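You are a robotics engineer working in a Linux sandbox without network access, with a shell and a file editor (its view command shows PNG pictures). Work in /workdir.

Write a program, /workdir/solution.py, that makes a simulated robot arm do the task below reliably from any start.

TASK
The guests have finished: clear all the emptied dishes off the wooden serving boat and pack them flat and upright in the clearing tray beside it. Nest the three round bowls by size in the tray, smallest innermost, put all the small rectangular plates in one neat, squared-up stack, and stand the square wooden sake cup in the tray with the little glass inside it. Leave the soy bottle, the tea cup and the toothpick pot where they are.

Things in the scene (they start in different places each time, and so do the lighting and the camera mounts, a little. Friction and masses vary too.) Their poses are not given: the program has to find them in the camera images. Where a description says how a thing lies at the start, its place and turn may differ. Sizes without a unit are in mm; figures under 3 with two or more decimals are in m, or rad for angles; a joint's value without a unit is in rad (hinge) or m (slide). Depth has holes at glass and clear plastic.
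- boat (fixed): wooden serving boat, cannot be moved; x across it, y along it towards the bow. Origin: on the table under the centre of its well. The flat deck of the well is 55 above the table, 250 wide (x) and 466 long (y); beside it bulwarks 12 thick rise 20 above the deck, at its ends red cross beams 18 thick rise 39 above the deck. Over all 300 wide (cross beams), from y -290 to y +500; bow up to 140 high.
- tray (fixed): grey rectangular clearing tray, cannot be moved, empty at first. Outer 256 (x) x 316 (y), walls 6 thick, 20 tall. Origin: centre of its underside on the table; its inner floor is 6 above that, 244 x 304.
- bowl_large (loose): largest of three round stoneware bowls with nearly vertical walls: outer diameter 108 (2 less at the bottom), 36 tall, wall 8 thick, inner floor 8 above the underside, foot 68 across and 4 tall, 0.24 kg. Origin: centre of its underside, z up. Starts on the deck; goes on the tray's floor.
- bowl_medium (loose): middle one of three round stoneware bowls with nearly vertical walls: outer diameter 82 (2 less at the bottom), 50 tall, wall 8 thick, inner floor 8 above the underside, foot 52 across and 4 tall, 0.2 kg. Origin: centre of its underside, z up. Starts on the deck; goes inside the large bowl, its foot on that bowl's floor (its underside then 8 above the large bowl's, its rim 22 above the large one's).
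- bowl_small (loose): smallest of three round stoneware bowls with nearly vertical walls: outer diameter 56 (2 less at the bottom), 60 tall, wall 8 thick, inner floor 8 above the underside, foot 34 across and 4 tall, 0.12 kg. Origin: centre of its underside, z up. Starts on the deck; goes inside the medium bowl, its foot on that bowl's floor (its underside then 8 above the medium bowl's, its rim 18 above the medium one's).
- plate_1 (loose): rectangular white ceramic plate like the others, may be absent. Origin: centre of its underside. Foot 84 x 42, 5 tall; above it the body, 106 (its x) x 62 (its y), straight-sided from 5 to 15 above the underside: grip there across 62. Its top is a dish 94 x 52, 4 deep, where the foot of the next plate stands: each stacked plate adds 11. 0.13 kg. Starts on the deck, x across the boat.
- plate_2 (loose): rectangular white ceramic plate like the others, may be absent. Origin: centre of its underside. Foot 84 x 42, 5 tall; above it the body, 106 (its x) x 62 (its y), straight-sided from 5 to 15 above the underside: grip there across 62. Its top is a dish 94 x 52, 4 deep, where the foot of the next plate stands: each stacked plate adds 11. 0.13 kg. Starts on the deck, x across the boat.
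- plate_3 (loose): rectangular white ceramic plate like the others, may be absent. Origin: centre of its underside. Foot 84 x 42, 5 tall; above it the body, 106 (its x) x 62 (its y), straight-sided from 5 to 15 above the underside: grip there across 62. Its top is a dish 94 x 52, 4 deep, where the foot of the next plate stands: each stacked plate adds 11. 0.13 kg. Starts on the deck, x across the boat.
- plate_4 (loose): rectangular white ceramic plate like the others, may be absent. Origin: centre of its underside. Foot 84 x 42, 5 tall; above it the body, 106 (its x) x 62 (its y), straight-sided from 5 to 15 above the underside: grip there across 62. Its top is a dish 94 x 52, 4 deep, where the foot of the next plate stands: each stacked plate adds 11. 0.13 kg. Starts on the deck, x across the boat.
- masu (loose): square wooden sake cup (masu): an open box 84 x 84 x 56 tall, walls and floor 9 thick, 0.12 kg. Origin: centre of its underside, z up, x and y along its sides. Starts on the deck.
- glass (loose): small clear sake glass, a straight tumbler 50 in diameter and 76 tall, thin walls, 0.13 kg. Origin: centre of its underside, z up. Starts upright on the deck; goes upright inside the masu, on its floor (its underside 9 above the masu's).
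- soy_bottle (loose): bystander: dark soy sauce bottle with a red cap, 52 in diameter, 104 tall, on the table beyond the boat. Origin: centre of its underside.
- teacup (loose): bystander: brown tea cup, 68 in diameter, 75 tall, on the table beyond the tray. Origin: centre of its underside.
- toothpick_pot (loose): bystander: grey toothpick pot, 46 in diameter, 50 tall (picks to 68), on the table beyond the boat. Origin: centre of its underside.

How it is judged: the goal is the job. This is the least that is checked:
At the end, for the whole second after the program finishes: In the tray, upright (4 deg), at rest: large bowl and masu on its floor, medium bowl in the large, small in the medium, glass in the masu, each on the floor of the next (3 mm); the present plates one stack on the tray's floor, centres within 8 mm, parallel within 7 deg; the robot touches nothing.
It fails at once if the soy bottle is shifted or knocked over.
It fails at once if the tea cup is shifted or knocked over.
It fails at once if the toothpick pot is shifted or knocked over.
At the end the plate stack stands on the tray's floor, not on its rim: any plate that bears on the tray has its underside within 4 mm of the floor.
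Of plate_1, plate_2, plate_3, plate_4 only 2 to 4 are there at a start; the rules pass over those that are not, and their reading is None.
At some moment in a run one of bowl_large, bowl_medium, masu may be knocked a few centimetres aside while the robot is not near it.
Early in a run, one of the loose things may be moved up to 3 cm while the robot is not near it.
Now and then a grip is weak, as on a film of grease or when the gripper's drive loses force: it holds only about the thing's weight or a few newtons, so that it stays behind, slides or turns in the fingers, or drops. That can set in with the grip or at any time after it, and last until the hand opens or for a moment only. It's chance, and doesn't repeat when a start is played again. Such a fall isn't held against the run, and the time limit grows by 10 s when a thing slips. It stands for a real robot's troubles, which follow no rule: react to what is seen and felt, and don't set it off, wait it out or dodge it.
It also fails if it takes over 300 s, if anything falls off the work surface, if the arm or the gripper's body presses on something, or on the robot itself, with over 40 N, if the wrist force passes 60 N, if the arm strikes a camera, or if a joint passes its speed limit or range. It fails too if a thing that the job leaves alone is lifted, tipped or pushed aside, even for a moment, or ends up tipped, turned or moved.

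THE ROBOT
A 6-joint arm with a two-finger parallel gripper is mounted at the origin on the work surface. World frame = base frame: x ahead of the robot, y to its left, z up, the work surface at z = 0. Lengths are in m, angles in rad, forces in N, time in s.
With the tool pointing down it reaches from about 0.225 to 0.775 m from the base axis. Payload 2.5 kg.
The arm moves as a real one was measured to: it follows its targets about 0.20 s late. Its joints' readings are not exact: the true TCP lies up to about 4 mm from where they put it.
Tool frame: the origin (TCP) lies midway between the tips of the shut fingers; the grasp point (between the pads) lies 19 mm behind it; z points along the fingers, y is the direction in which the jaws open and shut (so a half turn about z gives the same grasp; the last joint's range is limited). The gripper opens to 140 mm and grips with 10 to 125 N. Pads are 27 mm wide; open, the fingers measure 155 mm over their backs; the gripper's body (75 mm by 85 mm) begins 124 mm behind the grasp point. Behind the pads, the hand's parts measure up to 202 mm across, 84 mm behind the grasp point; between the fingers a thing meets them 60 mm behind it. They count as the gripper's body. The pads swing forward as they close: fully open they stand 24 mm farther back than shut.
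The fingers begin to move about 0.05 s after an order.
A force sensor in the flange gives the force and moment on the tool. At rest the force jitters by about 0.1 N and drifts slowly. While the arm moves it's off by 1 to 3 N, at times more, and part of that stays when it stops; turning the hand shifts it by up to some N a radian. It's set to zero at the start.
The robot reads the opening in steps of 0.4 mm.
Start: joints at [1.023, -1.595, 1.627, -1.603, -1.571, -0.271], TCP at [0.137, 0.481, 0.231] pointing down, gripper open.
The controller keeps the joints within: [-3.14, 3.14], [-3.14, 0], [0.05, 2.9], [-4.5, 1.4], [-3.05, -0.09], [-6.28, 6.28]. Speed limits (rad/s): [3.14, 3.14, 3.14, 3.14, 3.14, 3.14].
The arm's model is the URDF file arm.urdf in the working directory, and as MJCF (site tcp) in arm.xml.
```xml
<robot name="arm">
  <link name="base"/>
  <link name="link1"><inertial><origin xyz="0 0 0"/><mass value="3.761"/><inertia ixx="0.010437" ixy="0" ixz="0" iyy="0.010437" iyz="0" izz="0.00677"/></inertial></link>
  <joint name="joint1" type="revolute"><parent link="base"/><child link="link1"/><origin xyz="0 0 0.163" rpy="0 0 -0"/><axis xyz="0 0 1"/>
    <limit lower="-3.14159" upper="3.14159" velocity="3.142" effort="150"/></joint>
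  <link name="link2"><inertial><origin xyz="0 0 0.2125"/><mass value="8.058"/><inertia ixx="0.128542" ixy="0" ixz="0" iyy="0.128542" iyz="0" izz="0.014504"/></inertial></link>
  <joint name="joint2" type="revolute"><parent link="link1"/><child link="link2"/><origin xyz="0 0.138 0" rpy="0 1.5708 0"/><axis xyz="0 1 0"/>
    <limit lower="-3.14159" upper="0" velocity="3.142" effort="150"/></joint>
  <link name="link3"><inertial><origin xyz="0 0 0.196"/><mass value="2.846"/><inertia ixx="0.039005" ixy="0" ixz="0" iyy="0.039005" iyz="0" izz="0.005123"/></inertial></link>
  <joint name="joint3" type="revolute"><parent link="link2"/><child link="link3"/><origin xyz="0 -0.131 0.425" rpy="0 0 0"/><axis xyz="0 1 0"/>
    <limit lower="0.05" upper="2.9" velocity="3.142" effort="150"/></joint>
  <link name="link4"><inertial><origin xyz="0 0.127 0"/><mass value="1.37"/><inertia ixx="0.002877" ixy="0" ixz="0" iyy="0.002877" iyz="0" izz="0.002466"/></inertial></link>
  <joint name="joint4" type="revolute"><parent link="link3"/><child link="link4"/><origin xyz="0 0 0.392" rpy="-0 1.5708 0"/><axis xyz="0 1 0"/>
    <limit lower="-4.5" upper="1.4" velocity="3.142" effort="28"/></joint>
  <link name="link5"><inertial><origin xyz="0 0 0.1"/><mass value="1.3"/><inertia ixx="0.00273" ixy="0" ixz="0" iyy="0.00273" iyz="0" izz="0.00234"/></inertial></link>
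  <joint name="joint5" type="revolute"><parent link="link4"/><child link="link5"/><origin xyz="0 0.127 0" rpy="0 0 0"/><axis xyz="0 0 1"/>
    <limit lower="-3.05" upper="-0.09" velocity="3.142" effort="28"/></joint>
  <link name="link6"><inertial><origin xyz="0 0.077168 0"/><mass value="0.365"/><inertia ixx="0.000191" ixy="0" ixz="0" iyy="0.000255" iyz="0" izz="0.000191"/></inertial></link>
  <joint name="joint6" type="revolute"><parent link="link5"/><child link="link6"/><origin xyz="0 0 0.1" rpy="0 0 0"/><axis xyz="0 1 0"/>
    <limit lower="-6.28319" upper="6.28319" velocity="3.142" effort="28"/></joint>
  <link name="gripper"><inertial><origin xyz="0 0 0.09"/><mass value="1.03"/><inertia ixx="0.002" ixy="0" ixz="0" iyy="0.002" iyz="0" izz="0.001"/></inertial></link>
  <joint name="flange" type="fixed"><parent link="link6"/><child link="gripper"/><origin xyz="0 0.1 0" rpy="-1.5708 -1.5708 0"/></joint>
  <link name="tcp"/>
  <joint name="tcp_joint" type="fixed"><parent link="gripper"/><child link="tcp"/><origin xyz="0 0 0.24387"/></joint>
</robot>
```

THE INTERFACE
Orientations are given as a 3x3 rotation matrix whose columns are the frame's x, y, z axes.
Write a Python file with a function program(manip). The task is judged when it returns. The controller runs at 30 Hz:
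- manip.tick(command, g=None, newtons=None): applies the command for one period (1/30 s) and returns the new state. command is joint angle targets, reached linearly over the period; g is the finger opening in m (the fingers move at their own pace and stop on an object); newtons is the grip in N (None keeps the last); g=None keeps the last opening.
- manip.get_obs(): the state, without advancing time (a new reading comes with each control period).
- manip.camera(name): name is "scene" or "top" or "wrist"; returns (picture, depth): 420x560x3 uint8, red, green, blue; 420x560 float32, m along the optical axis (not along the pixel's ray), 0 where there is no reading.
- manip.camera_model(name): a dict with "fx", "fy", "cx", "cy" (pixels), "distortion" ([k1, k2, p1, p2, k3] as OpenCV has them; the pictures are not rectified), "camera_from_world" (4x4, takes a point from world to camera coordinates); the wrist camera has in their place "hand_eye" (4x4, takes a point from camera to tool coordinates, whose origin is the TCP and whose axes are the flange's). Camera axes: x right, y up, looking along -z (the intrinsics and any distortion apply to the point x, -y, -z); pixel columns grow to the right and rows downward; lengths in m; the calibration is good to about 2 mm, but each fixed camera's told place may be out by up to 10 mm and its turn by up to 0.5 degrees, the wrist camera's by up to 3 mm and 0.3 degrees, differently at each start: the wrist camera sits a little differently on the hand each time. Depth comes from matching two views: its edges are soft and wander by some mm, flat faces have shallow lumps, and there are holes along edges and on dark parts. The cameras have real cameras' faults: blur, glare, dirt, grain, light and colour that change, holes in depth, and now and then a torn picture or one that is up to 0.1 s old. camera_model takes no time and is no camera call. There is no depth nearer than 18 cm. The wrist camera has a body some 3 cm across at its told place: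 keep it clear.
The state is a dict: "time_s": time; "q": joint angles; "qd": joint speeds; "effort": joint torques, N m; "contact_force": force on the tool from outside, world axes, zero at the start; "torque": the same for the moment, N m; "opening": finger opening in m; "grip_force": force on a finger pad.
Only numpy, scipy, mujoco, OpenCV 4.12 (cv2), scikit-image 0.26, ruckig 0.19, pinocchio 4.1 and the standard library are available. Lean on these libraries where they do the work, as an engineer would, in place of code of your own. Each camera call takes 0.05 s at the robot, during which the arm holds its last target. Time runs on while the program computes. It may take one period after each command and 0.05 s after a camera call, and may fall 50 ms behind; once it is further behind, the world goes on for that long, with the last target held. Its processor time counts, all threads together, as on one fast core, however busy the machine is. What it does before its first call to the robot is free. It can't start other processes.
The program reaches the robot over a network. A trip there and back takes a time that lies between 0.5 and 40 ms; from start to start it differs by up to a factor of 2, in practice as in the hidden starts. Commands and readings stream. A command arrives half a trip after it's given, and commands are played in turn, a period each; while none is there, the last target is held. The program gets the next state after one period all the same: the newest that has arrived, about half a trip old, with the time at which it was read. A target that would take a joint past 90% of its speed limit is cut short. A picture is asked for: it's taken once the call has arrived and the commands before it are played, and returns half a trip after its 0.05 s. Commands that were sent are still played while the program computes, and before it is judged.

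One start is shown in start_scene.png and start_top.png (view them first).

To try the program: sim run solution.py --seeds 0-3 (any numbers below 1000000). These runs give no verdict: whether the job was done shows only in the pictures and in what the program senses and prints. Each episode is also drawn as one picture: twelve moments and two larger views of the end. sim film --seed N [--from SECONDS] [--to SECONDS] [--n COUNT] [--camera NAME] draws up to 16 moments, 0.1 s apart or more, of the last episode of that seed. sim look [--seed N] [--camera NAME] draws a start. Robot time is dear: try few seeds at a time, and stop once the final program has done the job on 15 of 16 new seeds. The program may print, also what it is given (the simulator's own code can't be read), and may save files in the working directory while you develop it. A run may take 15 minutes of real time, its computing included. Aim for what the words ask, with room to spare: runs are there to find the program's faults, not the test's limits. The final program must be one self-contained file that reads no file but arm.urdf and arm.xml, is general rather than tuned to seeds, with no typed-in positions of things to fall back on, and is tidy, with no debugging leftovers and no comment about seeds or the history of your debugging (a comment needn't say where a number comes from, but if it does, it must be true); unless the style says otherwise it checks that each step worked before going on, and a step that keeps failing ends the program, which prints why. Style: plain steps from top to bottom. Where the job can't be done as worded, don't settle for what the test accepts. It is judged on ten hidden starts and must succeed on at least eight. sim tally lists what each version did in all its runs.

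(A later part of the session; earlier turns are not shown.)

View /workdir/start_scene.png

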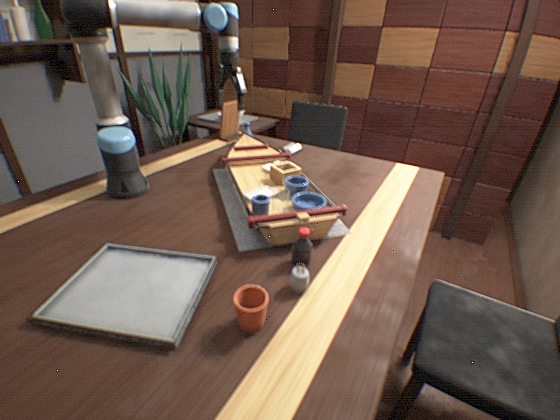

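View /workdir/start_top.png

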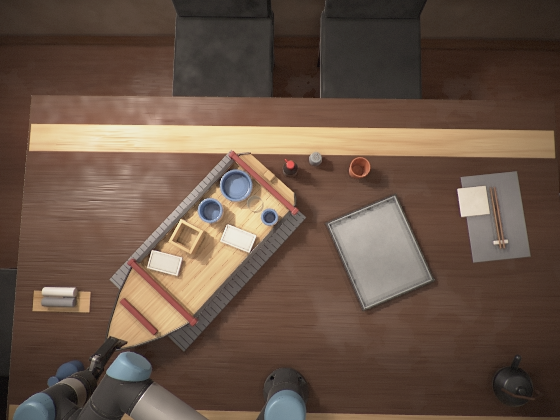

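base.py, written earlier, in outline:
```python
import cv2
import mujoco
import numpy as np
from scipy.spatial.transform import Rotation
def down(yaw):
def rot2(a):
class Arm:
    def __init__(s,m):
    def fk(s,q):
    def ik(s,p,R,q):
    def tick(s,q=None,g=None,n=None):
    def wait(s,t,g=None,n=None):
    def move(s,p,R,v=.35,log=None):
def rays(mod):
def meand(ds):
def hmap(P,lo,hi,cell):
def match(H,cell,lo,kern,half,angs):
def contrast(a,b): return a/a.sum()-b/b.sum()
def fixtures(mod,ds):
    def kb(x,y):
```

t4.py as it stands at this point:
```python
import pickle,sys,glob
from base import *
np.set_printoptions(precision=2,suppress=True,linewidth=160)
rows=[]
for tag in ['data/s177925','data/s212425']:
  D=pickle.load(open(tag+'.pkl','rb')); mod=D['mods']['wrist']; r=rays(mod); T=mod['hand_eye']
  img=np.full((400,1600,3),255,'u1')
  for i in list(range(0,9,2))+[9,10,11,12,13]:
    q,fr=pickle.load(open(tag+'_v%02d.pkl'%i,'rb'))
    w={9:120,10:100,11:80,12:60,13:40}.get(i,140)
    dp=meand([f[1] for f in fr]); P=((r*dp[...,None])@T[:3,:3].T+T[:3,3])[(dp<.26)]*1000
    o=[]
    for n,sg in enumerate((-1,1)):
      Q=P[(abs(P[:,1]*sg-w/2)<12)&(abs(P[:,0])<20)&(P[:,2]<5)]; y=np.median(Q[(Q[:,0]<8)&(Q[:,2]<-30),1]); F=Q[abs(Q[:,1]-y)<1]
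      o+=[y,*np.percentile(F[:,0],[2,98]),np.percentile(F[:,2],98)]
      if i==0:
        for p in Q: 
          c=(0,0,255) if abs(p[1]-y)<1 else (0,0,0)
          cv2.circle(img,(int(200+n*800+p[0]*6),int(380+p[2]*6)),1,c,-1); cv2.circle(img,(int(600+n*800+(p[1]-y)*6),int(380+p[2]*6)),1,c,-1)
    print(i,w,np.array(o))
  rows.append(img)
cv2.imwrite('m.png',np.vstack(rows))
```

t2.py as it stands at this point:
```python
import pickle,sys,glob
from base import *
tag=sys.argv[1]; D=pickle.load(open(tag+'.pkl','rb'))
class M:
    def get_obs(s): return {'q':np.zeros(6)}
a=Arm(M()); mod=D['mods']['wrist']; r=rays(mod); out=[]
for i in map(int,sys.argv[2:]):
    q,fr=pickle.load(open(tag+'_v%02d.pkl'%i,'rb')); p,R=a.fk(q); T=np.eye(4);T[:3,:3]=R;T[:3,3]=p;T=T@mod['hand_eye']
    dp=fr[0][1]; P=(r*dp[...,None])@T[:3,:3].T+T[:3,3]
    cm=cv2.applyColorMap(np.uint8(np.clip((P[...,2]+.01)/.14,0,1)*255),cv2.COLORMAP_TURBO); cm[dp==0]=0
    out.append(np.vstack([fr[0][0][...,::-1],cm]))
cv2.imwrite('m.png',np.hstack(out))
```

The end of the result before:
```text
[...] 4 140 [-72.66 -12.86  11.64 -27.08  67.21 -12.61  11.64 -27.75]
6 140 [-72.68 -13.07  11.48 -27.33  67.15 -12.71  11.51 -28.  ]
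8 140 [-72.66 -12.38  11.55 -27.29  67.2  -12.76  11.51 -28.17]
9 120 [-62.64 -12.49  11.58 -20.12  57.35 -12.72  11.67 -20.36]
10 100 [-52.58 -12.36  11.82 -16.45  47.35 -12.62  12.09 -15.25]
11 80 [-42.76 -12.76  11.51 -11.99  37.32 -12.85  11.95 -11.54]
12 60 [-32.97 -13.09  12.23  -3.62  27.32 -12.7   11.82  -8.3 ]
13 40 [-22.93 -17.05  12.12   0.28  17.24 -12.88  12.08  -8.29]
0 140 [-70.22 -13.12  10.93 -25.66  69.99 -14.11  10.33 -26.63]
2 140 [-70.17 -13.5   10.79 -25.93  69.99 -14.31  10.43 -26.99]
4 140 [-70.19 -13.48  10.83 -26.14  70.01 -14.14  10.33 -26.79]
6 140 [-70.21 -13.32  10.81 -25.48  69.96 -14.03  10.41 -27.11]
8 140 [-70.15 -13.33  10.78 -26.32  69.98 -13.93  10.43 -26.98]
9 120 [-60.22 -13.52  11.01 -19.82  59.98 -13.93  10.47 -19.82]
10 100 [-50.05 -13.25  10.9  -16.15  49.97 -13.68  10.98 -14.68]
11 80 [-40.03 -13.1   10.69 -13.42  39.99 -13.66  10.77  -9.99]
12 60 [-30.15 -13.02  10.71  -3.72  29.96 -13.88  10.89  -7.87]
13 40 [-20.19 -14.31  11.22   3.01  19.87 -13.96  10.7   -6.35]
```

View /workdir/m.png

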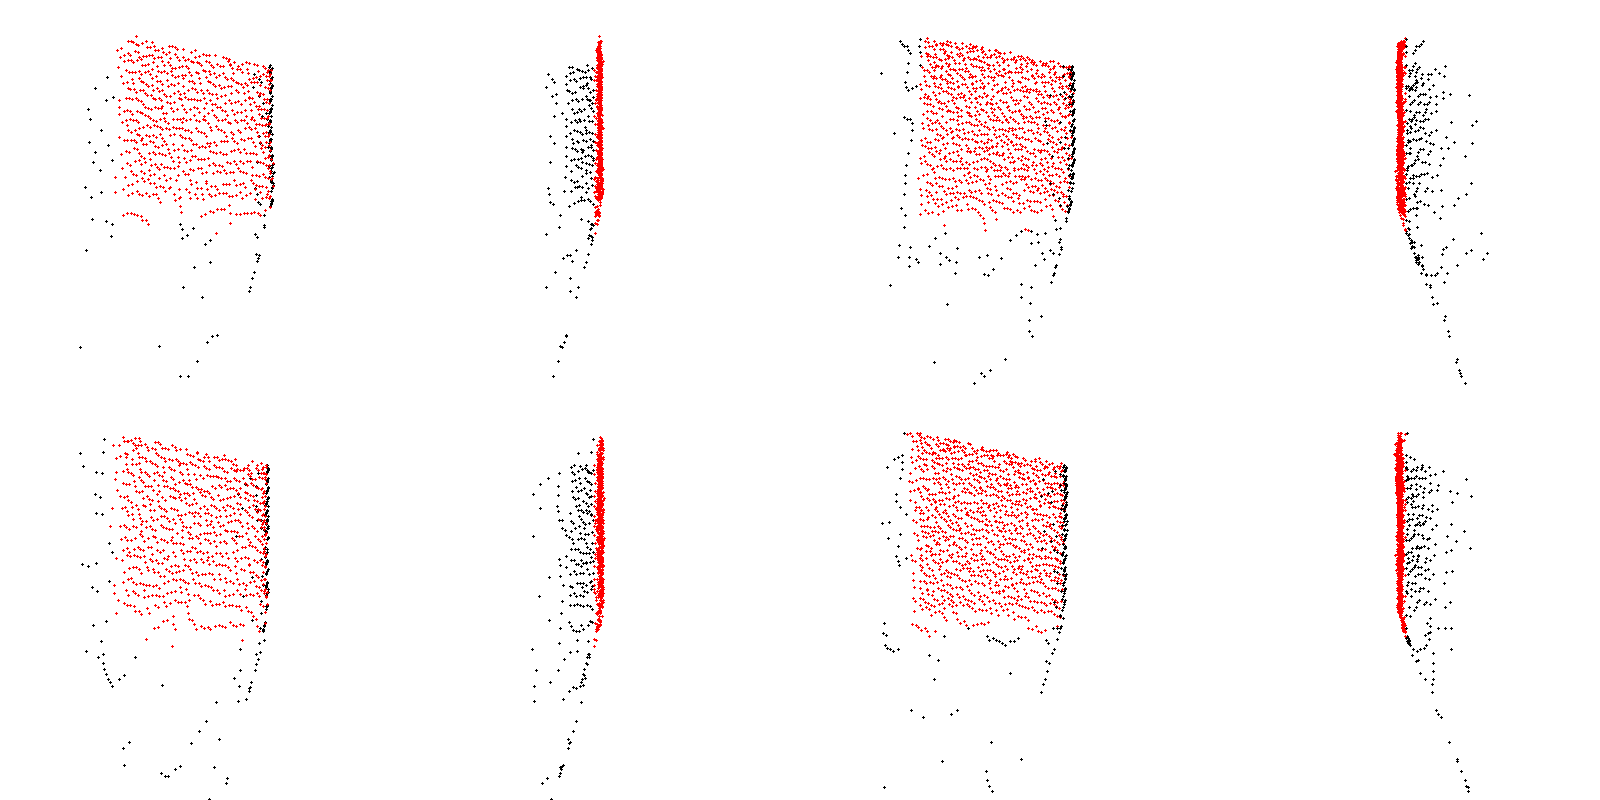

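```bash
cd /workdir; mkdir -p src; cat > src/a_head.py <<'E'
"""Clear the dishes off the serving boat and pack them in the tray.

The top camera finds the boat and the tray; everything else is measured in the wrist camera's
depth picture. Lengths are in m, angles in rad, and poses are 4x4 matrices.
"""
from dataclasses import dataclass

import cv2
import mujoco
import numpy as np
import ruckig
from scipy import ndimage
from scipy.optimize import least_squares
from scipy.spatial import cKDTree
from scipy.spatial.transform import Rotation

cv2.setNumThreads(1)

PERIOD = 1 / 30
DECK_Z, DECK_HALF = 0.055, np.array([0.125, 0.233])
TRAY_Z, TRAY_HALF = 0.006, np.array([0.122, 0.152])
FULL_OPEN = 0.140
PAD_HALF, PAD_THICK = 0.0135, 0.0075


class Failed(Exception):
    """A step did not work; the message says why."""


@dataclass(frozen=True)
class Shape:
    """An open cup with upright walls, round or rectangular, origin under its centre."""
    name: str
    half: tuple         # outer half sizes along its x and y
    height: float
    wall: tuple         # wall thickness along its x and y
    floor: float        # inner floor above the underside
    symmetry: float     # smallest turn about z that leaves it the same, 0 if round
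    grip_depths: tuple  # how far the fingertips may reach below its rim, best first


LARGE = Shape("large bowl", (.054, .054), .036, (.008, .008), .008, 0, (.024, .018, .012))
MEDIUM = Shape("medium bowl", (.041, .041), .050, (.008, .008), .008, 0, (.018,))
SMALL = Shape("small bowl", (.028, .028), .060, (.008, .008), .008, 0, (.014,))
MASU = Shape("masu", (.042, .042), .056, (.009, .009), .009, np.pi / 2, (.036, .028, .015))
GLASS = Shape("glass", (.025, .025), .076, (.002, .002), .004, 0, (.024, .014))
PLATE = Shape("plate", (.053, .031), .015, (.006, .005), .011, np.pi, (.009,))


# ---------------------------------------------------------------- geometry

def pose(position, rotation=np.eye(3)):
    T = np.eye(4)
    T[:3, :3], T[:3, 3] = rotation, position
    return T


def turn(rotation_vector):
    return cv2.Rodrigues(np.asarray(rotation_vector, float))[0]


def upright(xy, z, yaw=0.0):
    return pose([*xy, z], turn([0, 0, yaw]))


def hand_down(xy, z, yaw):
    """Tool pose pointing down, its x axis (the camera's side) heading along yaw."""
    return upright(xy, z, yaw) @ np.diag([1., -1, -1, 1])


def at_height(T, z):
    return pose([*T[:2, 3], z], T[:3, :3])


def raised(T, dz):
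    return at_height(T, T[2, 3] + dz)


def to_world(T, points):
    return points @ T[:3, :3].T + T[:3, 3]


def to_local(T, points):
    return (points - T[:3, 3]) @ T[:3, :3]


def yaw_of(T):
    return np.arctan2(T[1, 0], T[0, 0])


def tilt_of(T):
    return np.arccos(np.clip(T[2, 2], -1, 1))


def wrap(angle, period=2 * np.pi):
    return (angle + period / 2) % period - period / 2


def gap_xy(A, B):
    return np.linalg.norm(A[:2, 3] - B[:2, 3])


def box_distance(a, b):
    """Signed distance to a corner region, given the signed distances to its two sides."""
    return np.hypot(np.maximum(a, 0), np.maximum(b, 0)) + np.minimum(np.maximum(a, b), 0)


def outline_distance(shape, x, y, inner=False):
    """Signed distance to the shape's outer or inner outline, seen from above."""
    hx, hy = np.subtract(shape.half, shape.wall) if inner else shape.half
    if shape.symmetry:
        return box_distance(abs(x) - hx, abs(y) - hy)
    return np.hypot(x, y) - hx


def surface_distance(shape, points):
    """Signed distance from points in the shape's own frame to its surface."""
    x, y, z = points.T
    solid = box_distance(outline_distance(shape, x, y), np.maximum(z - shape.height, -z))
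    hollow = box_distance(outline_distance(shape, x, y, inner=True), shape.floor - z)
    return np.maximum(solid, -hollow)


def outline(shape, z, inset=0.0, count=96):
    """Points round the shape at height z in its own frame."""
    angle = np.linspace(0, 2 * np.pi, count, endpoint=False)
    xy = np.c_[np.cos(angle), np.sin(angle)]
    if shape.symmetry:
        xy /= abs(xy).max(axis=1, keepdims=True)
    return np.c_[xy * np.subtract(shape.half, inset), np.full(count, z)]


def tip_setback(opening):
    """How far the fingertips stand behind the TCP: they swing on links 0.1 m long."""
    return 0.0999 - np.sqrt(0.01 - (opening / 2 - 0.0049) ** 2)


E
cat > src/c_vision.py <<'E'
# ---------------------------------------------------------------- cameras

class Camera:
    def __init__(self, manip, name):
        self.manip, self.name = manip, name
        model = manip.camera_model(name)
        self.K = np.array([[model["fx"], 0, model["cx"]], [0, model["fy"], model["cy"]], [0, 0, 1]])
        self.distortion = np.array(model["distortion"], float)
        self.mount = (np.array(model["hand_eye"]) if name == "wrist"
                      else np.linalg.inv(model["camera_from_world"]))
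        pixels = np.dstack(np.meshgrid(np.arange(560.), np.arange(420.))).reshape(-1, 1, 2)
        xy = cv2.undistortPoints(pixels, self.K, self.distortion).reshape(420, 560, 2)
        self.rays = np.dstack([xy[..., 0], -xy[..., 1], -np.ones((420, 560))])

    def depth(self, frames):
        """Mean of several depth pictures, NaN where none has a reading."""
        stack = np.array([self.manip.camera(self.name)[1] for _ in range(frames)])
        readings = (stack > 0).sum(axis=0)
        return stack.sum(axis=0) / np.where(readings, readings, np.nan)

    def pixels(self, points):
        """Columns and rows at which points in camera coordinates are seen."""
        return cv2.projectPoints(points * [1, -1, -1], np.zeros(3), np.zeros(3),
                                 self.K, self.distortion)[0].reshape(-1, 2)

    def hand_mask(self, opening):
        """The wrist camera's pixels that the hand may cover."""
        inner, tip = opening / 2, -tip_setback(opening)
        pad = [(.016, inner - .002, inner + .011, tip + .002), (.016, inner - .002, inner + .022, tip - .06)]
        links = [(.018, inner - .004, inner + .036, tip - .052), (.024, 0, .085, -.135)]
        mask = np.zeros((420, 560), np.uint8)
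        mask[370:] = 1
        for side in (-1, 1):
            for part in (pad, links):
                corners = np.array([(x, side * y, z) for half, y0, y1, z in part
                                    for x in (-half, half) for y in (y0, y1)])
                hull = cv2.convexHull(self.pixels(to_local(self.mount, corners)).round().astype(np.int32))
                cv2.fillConvexPoly(mask, hull, 1)
        return mask > 0


def fit_plane(xy, z, tolerances):
    """Slopes and offset of the plane that most of the points lie on."""
    A = np.c_[xy, np.ones(len(xy))]
    plane = np.array([0, 0, np.median(z)])
    for tolerance in tolerances:
        near = abs(z - A @ plane) < tolerance
        plane = np.linalg.lstsq(A[near], z[near], rcond=None)[0]
    return plane


class HeightMap:
    """Mean height of points on a square grid; NaN where there are none."""

    def __init__(self, points, centre, reach, cell):
        self.corner, self.cell = np.subtract(centre, reach), cell
        size = int(2 * reach / cell)
        ij = np.floor((points[:, :2] - self.corner) / cell).astype(int)
        inside = ((ij >= 0) & (ij < size)).all(axis=1)
        index = ij[inside, 1] * size + ij[inside, 0]
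        count = np.bincount(index, minlength=size * size)
        total = np.bincount(index, points[inside, 2], size * size)
        self.z = (total / np.where(count, count, np.nan)).reshape(size, size)

    def match(self, image, template, reach, yaws):
        """Score, centre and yaw of the best match of template(x, y) in an image of this grid."""
        steps = np.arange(-round(reach / self.cell), round(reach / self.cell) + 1) * self.cell
        x, y = np.meshgrid(steps, steps)
        image, matches = np.nan_to_num(image).astype(np.float32), []
        for yaw in yaws:
            c, s = np.cos(yaw), np.sin(yaw)
            kernel = template(c * x + s * y, c * y - s * x).astype(np.float32)
            _, score, _, ij = cv2.minMaxLoc(cv2.filter2D(image, -1, kernel, borderType=cv2.BORDER_CONSTANT))
            matches.append((score, self.corner + (np.array(ij) + 0.5) * self.cell, yaw))
        return max(matches, key=lambda match: match[0])


def contrast(high, low):
    return high / high.sum() - low / low.sum()


def boat_template(x, y):
    x, y = abs(x), abs(y)
    return (contrast((x > .125) & (x < .137) & (y < .22), (x > .139) & (x < .16) & (y < .22))
            + contrast((x < .15) & (abs(y - .242) < .009), (x < .12) & (abs(y - .224) < .009)))


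def tray_template(x, y):
    distance = abs(np.maximum(abs(x) - .125, abs(y) - .155))
    return contrast(distance < .004, (distance > .006) & (distance < .016))


class View:
    """A wrist depth picture as world points, with the hand's own pixels left out."""

    def __init__(self, camera, depth, tool, opening):
        self.camera, self.tool, self.eye = camera, tool, tool @ camera.mount
        self.hand = camera.hand_mask(opening)
        self.holes = np.isnan(depth) & ~self.hand
        self.depth = np.where(self.hand, np.nan, depth)
        valid = np.isfinite(self.depth)
        self.points = to_world(self.eye, camera.rays[valid] * self.depth[valid, None])

    def level(self, boat, tray):
        """Correct the tool's tilt and height by the flat faces in view; returns the height error."""
        points = self.points[::11]
        on_boat, on_tray = abs(to_local(boat, points)[:, :2]), abs(to_local(tray, points)[:, :2])
        face = np.select([(on_boat < DECK_HALF - .02).all(axis=1), (on_tray < TRAY_HALF - .02).all(axis=1),
                          (on_boat[:, 0] > .21) & (on_tray > TRAY_HALF + .03).any(axis=1)],
                         [DECK_Z, TRAY_Z, 0], np.inf)
        near = abs(points[:, 2] - face) < .009
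        if near.sum() < 300:
            raise Failed("the wrist camera sees no flat face to level by")
        tcp = self.tool[:3, 3]
        sx, sy, error = fit_plane(points[near, :2] - tcp[:2], (points[:, 2] - face)[near], (.004, .002, .0012))
        fix = pose(tcp - [0, 0, error], turn([-sy, sx, 0])) @ pose(-tcp)
        self.points, self.eye, self.tool = to_world(fix, self.points), fix @ self.eye, fix @ self.tool
        return error

    def depth_error(self, points):
        """How much farther than each point the reading along its ray is; NaN without a reading."""
        local = to_local(self.eye, points)
        column, row = self.camera.pixels(local).round().astype(int).T
        inside = (column >= 0) & (column < 560) & (row >= 0) & (row < 420)
        return np.where(inside, self.depth[row.clip(0, 419), column.clip(0, 559)] + local[:, 2], np.nan)


# ---------------------------------------------------------------- finding dishes

def adjusted(shape, T, change):
    """T shifted and turned about the middle of the shape's rim."""
    rim = pose([0, 0, shape.height])
    return T @ rim @ pose(change[:3], turn(change[3:])) @ np.linalg.inv(rim)


def refine(shape, T, residuals, free, **options):
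    """The pose near T with the least residuals(pose), moving only the listed freedoms."""
    scale = np.array([.001, .001, .001, .02, .02, .02])

    def moved(values):
        change = np.zeros(6)
        change[free] = values - 10
        return adjusted(shape, T, change * scale)

    start = np.full(len(free), 10.0)
    return moved(least_squares(lambda values: residuals(moved(values)), start,
                               xtol=1e-3, max_nfev=15, **options).x)


def thinned(points, count):
    return points[::len(points) // count + 1]


def fit_dish(view, shape, T):
    """Fit an opaque dish's rim to the depth points, starting from T. None if it is not there."""
    nearby = view.points[(abs(view.points - T[:3, 3]) < .1).all(axis=1)]
    band = min(.012, shape.height - .007)
    for reach in (.006, .003):
        local = to_local(T, nearby)
        points = thinned(nearby[(abs(surface_distance(shape, local)) < reach)
                                & (local[:, 2] > shape.height - band)], 2500)
        if len(points) < 80:
            return None
        T = refine(shape, T, lambda P: surface_distance(shape, to_local(P, points)),
                   [0, 1, 2, 3, 4, 5] if shape.symmetry else [0, 1, 2, 3, 4], loss="soft_l1", f_scale=.001, gtol=None)
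    rim = view.depth_error(to_world(T, outline(shape, shape.height, np.divide(shape.wall, 2))))
    beside = view.depth_error(to_world(T, outline(shape, shape.height, -.005)))
    seen = rim > -.006
    if seen.mean() < .35 or (abs(rim[seen]) < .005).mean() < .75 or (abs(beside) < .004).mean() > .3:
        return None
    return T


def glass_margin(origin, rays, depths):
    """By how much each ray crosses the glass's wall before its depth; all in the glass's frame."""
    planes = (np.array([[0], [GLASS.height]]) - origin[2]) / rays[:, 2]
    enter, leave = planes.min(axis=0), np.fmin(planes.max(axis=0), depths)
    closest = -(rays[:, :2] @ origin[:2]) / (rays[:, :2] ** 2).sum(axis=1)
    r_enter, r_leave, r_least = (np.linalg.norm(origin[:2] + rays[:, :2] * t[:, None], axis=1)
                                 for t in (enter, leave, np.minimum(np.maximum(closest, enter), leave)))
    return np.min([GLASS.half[0] - r_least, np.maximum(r_enter, r_leave) - (GLASS.half[0] - GLASS.wall[0]),
                   leave - enter + .001], axis=0)


def fit_glass(view, T, free=(0, 1)):
    """Fit the glass to the hole that its wall leaves in the depth picture. None if it is not there."""
    ends = to_world(T, np.vstack([outline(GLASS, z, -.015, 16) for z in (-.01, GLASS.height + .01)]))
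    region = np.zeros((420, 560), np.uint8)
    cv2.fillConvexPoly(region, cv2.convexHull(view.camera.pixels(to_local(view.eye, ends)).astype(np.int32)), 1)
    region = (region > 0) & ~view.hand
    if (region & view.holes).sum() < 100:
        return None
    rays = thinned(view.camera.rays[region], 5000) @ view.eye[:3, :3].T
    depths, holes = thinned(view.depth[region], 5000), thinned(view.holes[region], 5000)

    def margin(P):
        return glass_margin(to_local(P, view.eye[:3, 3]), rays @ P[:3, :3], depths)

    for blur in (.003, .0007):
        T = refine(GLASS, T, lambda P: .5 + .5 * np.tanh(margin(P) / blur) - holes, list(free))
    expected = margin(T) > 0
    overlap = (expected & holes).sum() / (expected | holes).sum()
    if DEBUG: print('   glass overlap %.2f' % overlap)
    return T if overlap > .6 else None


def find_glass(view, z, centre, reach):
    """The upright glass with its underside at height z, within reach of centre."""
    blobs = cv2.morphologyEx(view.holes.astype(np.uint8), cv2.MORPH_OPEN, np.ones((2, 2), np.uint8))
    _, _, stats, centres = cv2.connectedComponentsWithStats(blobs)
    for index in 1 + np.argsort(-stats[1:, cv2.CC_STAT_AREA])[:4]:
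        column, row = centres[index].astype(int)
        ray = view.eye[:3, :3] @ view.camera.rays[row, column]
        spot = view.eye[:3, 3] + ray * (z + GLASS.height * .6 - view.eye[2, 3]) / ray[2]
        if np.linalg.norm(spot[:2] - centre) < reach:
            T = fit_glass(view, upright(spot[:2], z))
            if T is not None:
                return T
    return None


def find_dishes(view, shape, z, centre, reach, count=1):
    """Poses of up to count upright dishes with their undersides at height z, within reach of centre."""
    if shape is GLASS:
        T = find_glass(view, z, centre, reach)
        return [] if T is None else [T]
    size = np.hypot(*shape.half) + .012

    def template(x, y):
        outer, inner = outline_distance(shape, x, y), outline_distance(shape, x, y, inner=True)
        beside = (outer > .002) & (outer < .009)
        if shape is PLATE:
            return contrast(outer < -.001, beside)
        return contrast((outer < -.001) & (inner > .001), beside | ((inner < -.003) & (inner > -.012)))

    grid = HeightMap(view.points, centre, reach + size, .002)
    at_rim = (abs(grid.z - (z + shape.height - .0025)) < .004).astype(np.uint8)
    found = []
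    for _ in range(count + 1):
        score, xy, yaw = grid.match(at_rim, template, size, np.arange(0, shape.symmetry or .1, np.pi / 20))
        if DEBUG: print('   %s score %.2f' % (shape.name, score))
        if score < .35 or len(found) == count:
            break
        T = fit_dish(view, shape, upright(xy, z, yaw))
        if T is not None:
            found.append(T)
        cv2.circle(at_rim, ((xy - grid.corner) / grid.cell).astype(int), int(max(shape.half) / grid.cell), 0, -1)
    return found


E
cat > t5.py <<'E'
import pickle,sys,time
DEBUG=0
exec(open('src/a_head.py').read()); exec(open('src/c_vision.py').read())
import base
np.set_printoptions(precision=1,suppress=True,linewidth=160)
class M:
    def get_obs(s): return {'q':np.zeros(6)}
    def camera_model(s,n): return D['mods'][n]
    def camera(s,n): return s.fr.pop()
m=M(); a=base.Arm(m); ims=[]
for tag,off in [('data/s177925',[1.3,2.75,0]),('data/s212425',[2.1,.1,0])]:
  D=pickle.load(open(tag+'.pkl','rb')); cam=Camera(m,'wrist'); cam.mount[:3,3]+=np.array(off)/1000
  boat=upright(D['b'][1],0,D['b'][2]); tray=upright(D['t'][1],0,D['t'][2]); res={}
  for i in list(range(9))+[10,12]:
    q,fr=pickle.load(open(tag+'_v%02d.pkl'%i,'rb')); m.fr=list(fr); w={10:.1,12:.06}.get(i,.14)
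    t=time.time(); v=View(cam,cam.depth(min(2,len(fr))),pose(*a.fk(q)),w); e=v.level(boat,tray); t1=time.time()-t
    if i in(8,10,12): im=fr[0][0][...,::-1].copy(); im[v.hand,2]+=70; im[v.holes]=(0,255,0); ims.append(im)
    if i>=8: continue
    for s in (LARGE,MEDIUM,SMALL,MASU,GLASS,PLATE):
      for T in find_dishes(v,s,DECK_Z,boat[:2,3],.24,4 if s is PLATE else 1):
        res.setdefault(s.name,[]).append((i,T[:3,3]*1000,np.degrees([tilt_of(T),yaw_of(T)%(s.symmetry or 1e-9)]),to_world(T,np.array([0,0,s.height]))*1000))
    print(i,e,t1,time.time()-t)
  for k in res:
    for r in sorted(res[k],key=lambda r:round(r[1][0]/30)*1e3+round(r[1][1]/60)): print(k,*r)
cv2.imwrite('m.png',np.vstack([np.hstack(ims[:3]),np.hstack(ims[3:])]))
E
OMP_NUM_THREADS=1 python3 t5.py
```

View /workdir/m.png

```text
0 0.0025632740519247613 0.12784814834594727 2.479462146759033
1 0.00239780515283711 0.3745381832122803 1.9171619415283203
2 0.0025278126757641824 0.16451311111450195 2.3980026245117188
3 0.0029415084025442516 0.01908421516418457 1.8732423782348633
4 0.0031279316470544344 0.19594335556030273 1.730039119720459
5 0.003172790699735663 0.09319400787353516 2.5302391052246094
6 0.0031076639584549084 0.020557165145874023 1.5070579051971436
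7 0.0025527998486736445 0.021973133087158203 2.3781116008758545
large bowl 0 [458.3 166.1  54.8] [0.1 0. ] [458.3 166.1  90.8]
large bowl 1 [460.6 167.9  55. ] [0.1 0. ] [460.6 167.9  91. ]
large bowl 2 [458.7 166.3  54.9] [0.1 0. ] [458.6 166.4  90.9]
large bowl 3 [456.4 164.6  55. ] [0.1 0. ] [456.4 164.6  91. ]
large bowl 4 [459.1 165.1  55. ] [0.1 0. ] [459.1 165.1  91. ]
large bowl 5 [460.5 165.5  55. ] [0.1 0. ] [460.5 165.4  91. ]
large bowl 6 [459.  164.8  54.9] [0.1 0. ] [459.1 164.8  90.9]
large bowl 7 [458.3 166.2  54.8] [0.1 0. ] [458.3 166.3  90.8]
medium bowl 0 [559.  240.6  54.8] [0.2 0. ] [559.  240.4 104.8]
medium bowl 1 [561.2 242.1  54.9] [0. 0.] [561.2 242.1 104.9]
medium bowl 2 [559.1 240.5  54.8] [0.1 0. ] [559.2 240.5 104.8]
medium bowl 3 [556.8 239.5  54.8] [0.2 0. ] [556.7 239.6 104.8]
medium bowl 4 [559.6 239.1  54.8] [0.1 0. ] [559.7 239.2 104.8]
medium bowl 5 [561.1 239.9  54.8] [0.1 0. ] [561.2 239.9 104.8]
medium bowl 6 [559.7 239.2  54.8] [0.1 0. ] [559.8 239.1 104.8]
medium bowl 7 [559.2 240.6  54.8] [0.1 0. ] [559.3 240.5 104.8]
small bowl 0 [582.4 -31.9  54.8] [0.6 0. ] [581.8 -31.8 114.8]
small bowl 3 [580.3 -32.8  54.9] [0.1 0. ] [580.2 -32.9 114.9]
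small bowl 7 [581.3 -31.9  55.1] [0.6 0. ] [581.8 -31.8 115.1]
masu 0 [533.8  59.6  54.9] [ 0.1 34.2] [533.7  59.6 110.9]
masu 2 [533.8  59.9  55. ] [ 0.1 34. ] [533.7  59.9 111. ]
masu 3 [531.7  58.5  54.9] [ 0.1 34.3] [531.5  58.5 110.9]
masu 4 [534.1  58.5  54.9] [ 0.1 34.6] [534.1  58.5 110.9]
masu 5 [535.8  59.2  55.2] [ 0.2 34. ] [535.9  59.3 111.2]
masu 6 [534.2  58.4  54.9] [ 0.2 34.5] [534.1  58.3 110.9]
masu 7 [533.9  59.7  55. ] [ 0.2 34.4] [533.7  59.8 111. ]
glass 0 [632.8  -0.8  55. ] [0. 0.] [632.8  -0.8 131. ]
glass 2 [634.1  -2.9  55. ] [0. 0.] [634.1  -2.9 131. ]
glass 3 [630.8  -2.3  55. ] [0. 0.] [630.8  -2.3 131. ]
glass 5 [636.5  -3.8  55. ] [0. 0.] [636.5  -3.8 131. ]
glass 7 [632.9  -0.8  55. ] [0. 0.] [632.9  -0.8 131. ]
plate 0 [390.5 257.7  55.2] [ 0.1 69.4] [390.5 257.6  70.2]
plate 1 [393.1 258.8  55.2] [ 0.1 69.2] [393.1 258.8  70.2]
plate 2 [391.1 257.8  55.3] [ 0.1 70. ] [391.2 257.9  70.3]
plate 5 [393.1 257.   55.3] [ 0.2 69. ] [393.1 257.   70.3]
plate 7 [390.9 257.4  55.2] [ 0.1 69.2] [390.9 257.4  70.2]
plate 0 [489.2 333.8  55.3] [ 0.1 61.2] [489.2 333.7  70.3]
plate 1 [491.7 334.9  55.3] [ 0.1 61. ] [491.7 334.9  70.3]
plate 2 [489.1 333.5  55.3] [ 0.1 61. ] [489.1 333.5  70.3]
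plate 5 [491.2 333.   55.2] [ 0.2 60.7] [491.2 333.1  70.2]
plate 7 [489.2 333.7  55.2] [ 0.  60.7] [489.3 333.7  70.2]
plate 0 [631.7 152.7  55.2] [ 0.1 59.2] [631.7 152.7  70.2]
plate 1 [633.8 154.1  55.3] [ 0.4 59.1] [633.7 154.1  70.3]
plate 2 [631.7 152.7  55.3] [ 0.1 59.2] [631.7 152.7  70.3]
plate 3 [629.3 151.6  55.2] [ 0.1 59. ] [629.3 151.6  70.2]
plate 4 [632.5 151.7  55.1] [ 0.1 59. ] [632.5 151.7  70.1]
plate 5 [633.9 152.   55.2] [ 0.1 59.1] [633.9 152.   70.2]
plate 6 [632.5 151.4  55.2] [ 0.1 59.3] [632.4 151.4  70.2]
plate 7 [631.9 152.8  55.3] [ 0.1 59.2] [631.9 152.8  70.3]
plate 0 [708.6  58.9  55.3] [ 0.1 60.7] [708.5  58.9  70.3]
plate 2 [708.7  59.1  55.3] [ 0.1 61. ] [708.7  59.1  70.3]
plate 3 [706.9  57.9  55.3] [ 0.1 60.8] [706.9  57.9  70.3]
plate 5 [710.9  58.6  55.3] [ 0.1 61. ] [710.9  58.6  70.3]
plate 7 [708.6  58.9  55.3] [ 0.1 61.3] [708.6  58.9  70.3]
0 0.001137888181171484 0.22722482681274414 1.9094383716583252
1 0.0010374107332548762 0.021924257278442383 1.4191646575927734
2 0.0012158430502725128 0.020029544830322266 1.7646119594573975
3 0.001657698067599617 0.020627498626708984 1.7129931449890137
4 0.0017598091676101133 0.02024245262145996 1.8793084621429443
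5 0.001797375356647981 0.021538972854614258 1.781214714050293
6 0.0017516726242990715 0.02206277847290039 1.822098970413208
7 0.001157212557341948 0.024390697479248047 1.9195845127105713
large bowl 0 [394.8 366.3  54.9] [0.1 0. ] [394.9 366.2  90.9]
large bowl 1 [396.7 367.6  55. ] [0. 0.] [396.7 367.6  91. ]
large bowl 2 [395.1 366.1  55.1] [0.1 0. ] [395.  366.1  91.1]
large bowl 5 [397.  366.1  55. ] [0.1 0. ] [397.1 366.2  91. ]
large bowl 7 [394.8 365.9  55.1] [0. 0.] [394.8 365.9  91.1]
medium bowl 0 [474.3 121.6  54.8] [0. 0.] [474.3 121.6 104.8]
medium bowl 1 [476.2 123.   54.9] [0.1 0. ] [476.2 122.8 104.9]
medium bowl 2 [474.5 121.6  54.9] [0.1 0. ] [474.5 121.6 104.9]
medium bowl 3 [472.9 120.2  54.8] [0. 0.] [472.9 120.2 104.8]
medium bowl 4 [475.5 120.8  54.9] [0.1 0. ] [475.5 120.6 104.9]
medium bowl 5 [476.4 121.2  54.9] [0.1 0. ] [476.3 121.3 104.9]
medium bowl 6 [475.6 120.7  54.9] [0.1 0. ] [475.5 120.6 104.9]
medium bowl 7 [474.4 121.6  54.8] [0. 0.] [474.4 121.6 104.8]
small bowl 0 [574.2 145.7  55. ] [0. 0.] [574.2 145.7 115. ]
small bowl 2 [574.1 146.   55. ] [0.2 0. ] [574.2 146.  115. ]
small bowl 3 [572.5 145.1  55. ] [0.1 0. ] [572.5 145.  115. ]
small bowl 4 [575.1 145.4  54.9] [0.1 0. ] [575.2 145.3 114.9]
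small bowl 5 [576.  146.1  55. ] [0.1 0. ] [576.1 146.1 115. ]
small bowl 6 [575.1 145.2  54.9] [0.1 0. ] [575.2 145.1 114.9]
small bowl 7 [574.1 146.1  55. ] [0.3 0. ] [574.2 145.9 115. ]
masu 0 [393.  193.3  55. ] [ 0.2 68.3] [393.1 193.4 111. ]
masu 1 [395.1 194.9  55. ] [ 0.  68.9] [395.1 194.9 111. ]
masu 2 [393.  193.5  55.1] [ 0.1 68.5] [393.  193.5 111.1]
masu 3 [391.9 192.3  55. ] [ 0.  68.6] [391.9 192.3 111. ]
masu 4 [394.1 192.7  55.1] [ 0.1 68.2] [394.2 192.7 111.1]
masu 5 [395.  193.5  55.1] [ 0.1 68.5] [395.  193.6 111.1]
masu 6 [394.1 192.7  55. ] [ 0.1 68.2] [394.2 192.7 111. ]
masu 7 [393.  193.4  55.1] [ 0.1 68.7] [393.1 193.4 111.1]
glass 0 [550.1  60.5  55. ] [0. 0.] [550.1  60.5 131. ]
glass 2 [550.2  60.5  55. ] [0. 0.] [550.2  60.5 131. ]
glass 3 [548.7  59.4  55. ] [0. 0.] [548.7  59.4 131. ]
glass 5 [552.3  60.7  55. ] [0. 0.] [552.3  60.7 131. ]
glass 7 [550.3  60.5  55. ] [0. 0.] [550.3  60.5 131. ]
plate 0 [383.9 175.   54.2] [ 2.9 67.6] [384.2 175.7  69.2]
plate 7 [379.5 175.6  54.3] [ 3.2 63.7] [379.8 176.3  69.3]
plate 0 [480.8 289.3  55.3] [ 0.1 67.9] [480.9 289.3  70.3]
plate 1 [483.  290.4  55.3] [ 0.1 67.8] [483.  290.4  70.3]
plate 2 [480.9 289.3  55.3] [ 0.1 67.7] [481.  289.3  70.3]
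plate 3 [479.3 287.9  55.3] [ 0.2 67.6] [479.3 287.9  70.3]
plate 4 [481.9 288.4  55.3] [ 0.  67.8] [481.9 288.4  70.3]
plate 5 [483.  289.6  55.3] [ 0.1 67.9] [483.  289.6  70.3]
plate 6 [482.  288.4  55.2] [ 0.1 67.5] [482.  288.4  70.2]
plate 7 [480.9 289.3  55.3] [ 0.1 67.9] [481.  289.3  70.3]
plate 0 [648.3 126.3  55.3] [ 0.2 73.3] [648.2 126.3  70.3]
plate 2 [648.3 126.3  55.3] [ 0.  73.5] [648.3 126.3  70.3]
plate 3 [647.1 125.1  55.3] [ 0.  73.4] [647.1 125.1  70.3]
plate 4 [649.2 125.3  55.4] [ 0.5 73.5] [649.1 125.5  70.4]
plate 5 [650.2 126.   55.3] [ 0.1 73.5] [650.2 126.   70.3]
plate 7 [648.4 126.1  55.3] [ 0.2 73.8] [648.4 126.1  70.3]
```

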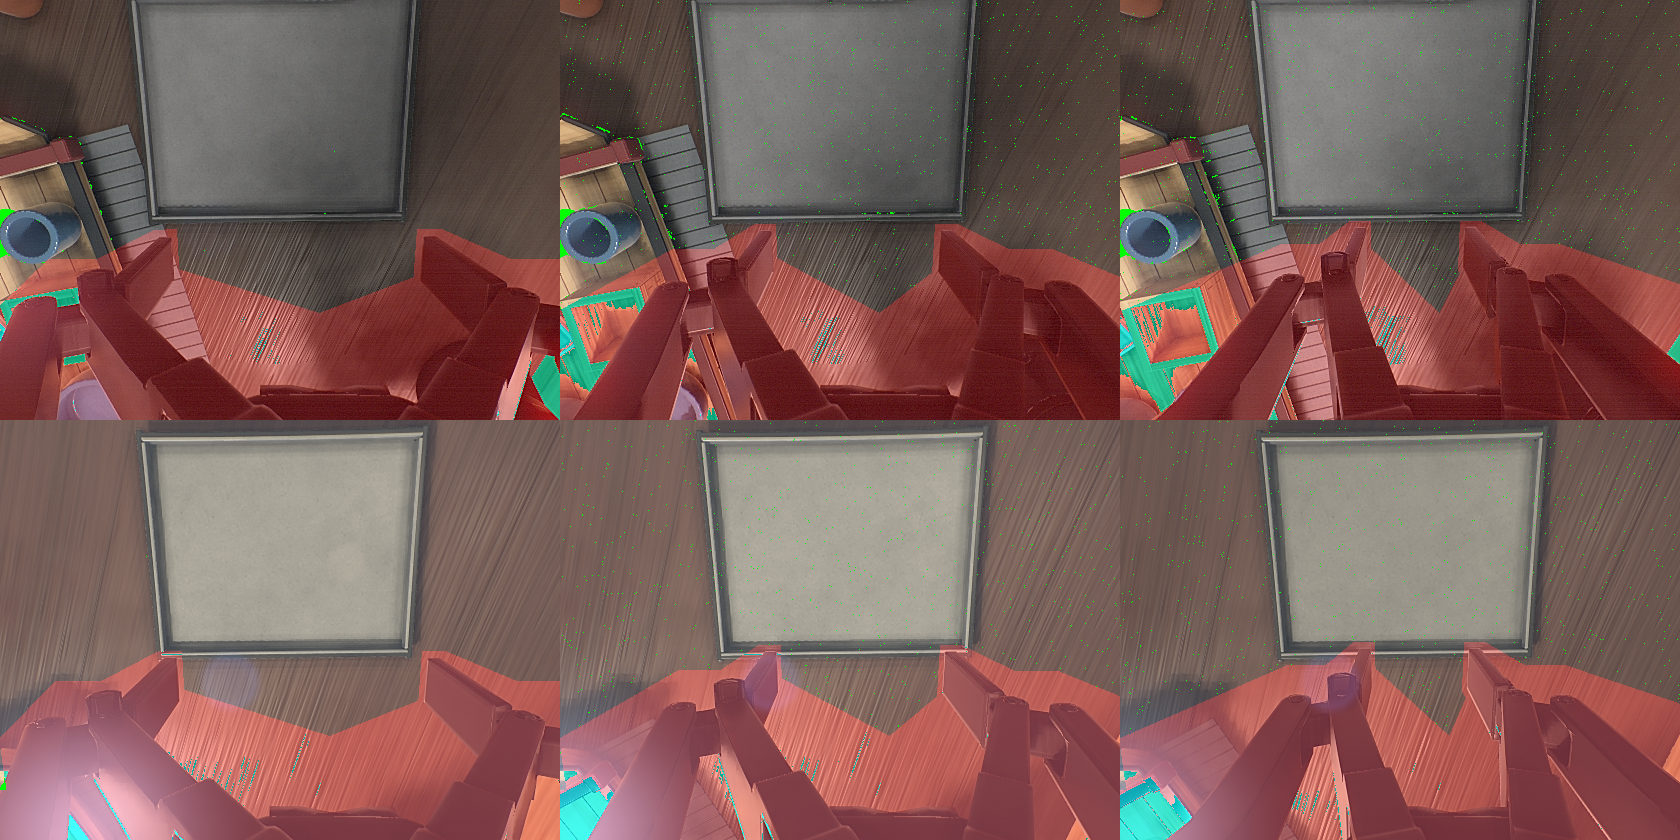

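```bash
cd /workdir; cat > t6.py <<'E'
exec(open('t5.py').read().split("for tag,off")[0])
for tag,off,psi in [('data/s177925',[1.3,2.75,0],1.0),('data/s212425',[2.1,.1,0],.83)]:
  D=pickle.load(open(tag+'.pkl','rb')); cam=Camera(m,'wrist'); cam.mount[:3,3]+=np.array(off)/1000
  boat=upright(D['b'][1],0,D['b'][2]); tray=upright(D['t'][1],0,D['t'][2])
  for sg in (1,-1):
   for i in range(1,6):
    q,fr=pickle.load(open(tag+'_v%02d.pkl'%i,'rb')); m.fr=list(fr)
    v=View(cam,cam.depth(2),pose(*a.fk(q))@upright([0,0],0,np.radians(psi*sg)),.14); v.level(boat,tray)
    print(sg,i,find_dishes(v,MEDIUM,DECK_Z,boat[:2,3],.24)[0][:3,3]*1000)
    if i==3 and sg==1:
      DEBUG=1;G=find_dishes(v,GLASS,DECK_Z,boat[:2,3],.24)[0];DEBUG=0; L=to_local(G,v.points); r=np.hypot(L[:,0],L[:,1])
      print([round(np.median(L[(r>k/1e3)&(r<(k+3)/1e3),2])*1000,1) for k in range(0,40,3)])
      c=cam.pixels(to_local(v.eye,G[None,:3,3]))[0].astype(int); sl=np.s_[c[1]-50:c[1]+50,c[0]-50:c[0]+60]
      e=glass_margin(to_local(G,v.eye[:3,3]),cam.rays[sl].reshape(-1,3)@v.eye[:3,:3].T,v.depth[sl].ravel()).reshape(100,110)>0
      ims.append(cv2.resize(np.vstack([fr[0][0][sl][...,::-1],np.dstack([e*0,e*255,v.holes[sl]*255]).astype('u1')]),None,fx=4,fy=4,interpolation=0))
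cv2.imwrite('m.png',np.hstack(ims))
print(np.degrees(yaw_of(pose(*a.fk([1.023, -1.595, 1.627, -1.603, -1.571, -0.271])))))
E
OMP_NUM_THREADS=1 python3 t6.py
```

View /workdir/m.png

```text
1 1 [561.3 239.3  54.9]
1 2 [561.2 239.4  54.8]
1 3 [561.  240.   54.8]
   glass overlap 0.94
[np.float64(-0.2), np.float64(-0.1), np.float64(0.0), np.float64(0.0), np.float64(0.0), np.float64(-0.0), np.float64(0.0), np.float64(-0.1), np.float64(0.0), np.float64(0.0), np.float64(0.2), np.float64(0.3), np.float64(0.3), np.float64(0.3)]
1 4 [561.6 239.8  54.8]
1 5 [561.4 240.3  54.8]
-1 1 [561.1 244.8  54.9]
-1 2 [557.  241.6  54.8]
-1 3 [552.6 238.9  54.9]
-1 4 [557.7 238.5  54.8]
-1 5 [560.9 239.4  54.8]
1 1 [474.2 121.1  54.9]
1 2 [474.1 121.3  54.9]
1 3 [474.1 121.5  54.8]
   glass overlap 0.95
[np.float64(0.0), np.float64(-0.0), np.float64(-0.0), np.float64(-0.0), np.float64(-0.1), np.float64(-0.1), np.float64(-0.1), np.float64(0.1), np.float64(-0.0), np.float64(-0.1), np.float64(-0.0), np.float64(0.1), np.float64(0.0), np.float64(0.0)]
1 4 [474.8 121.9  54.9]
1 5 [474.3 122.   54.9]
-1 1 [478.  124.8  54.9]
-1 2 [474.9 121.9  54.9]
-1 3 [471.8 118.9  54.8]
-1 4 [476.2 119.6  54.9]
-1 5 [478.5 120.5  54.9]
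74.14094896318181
```

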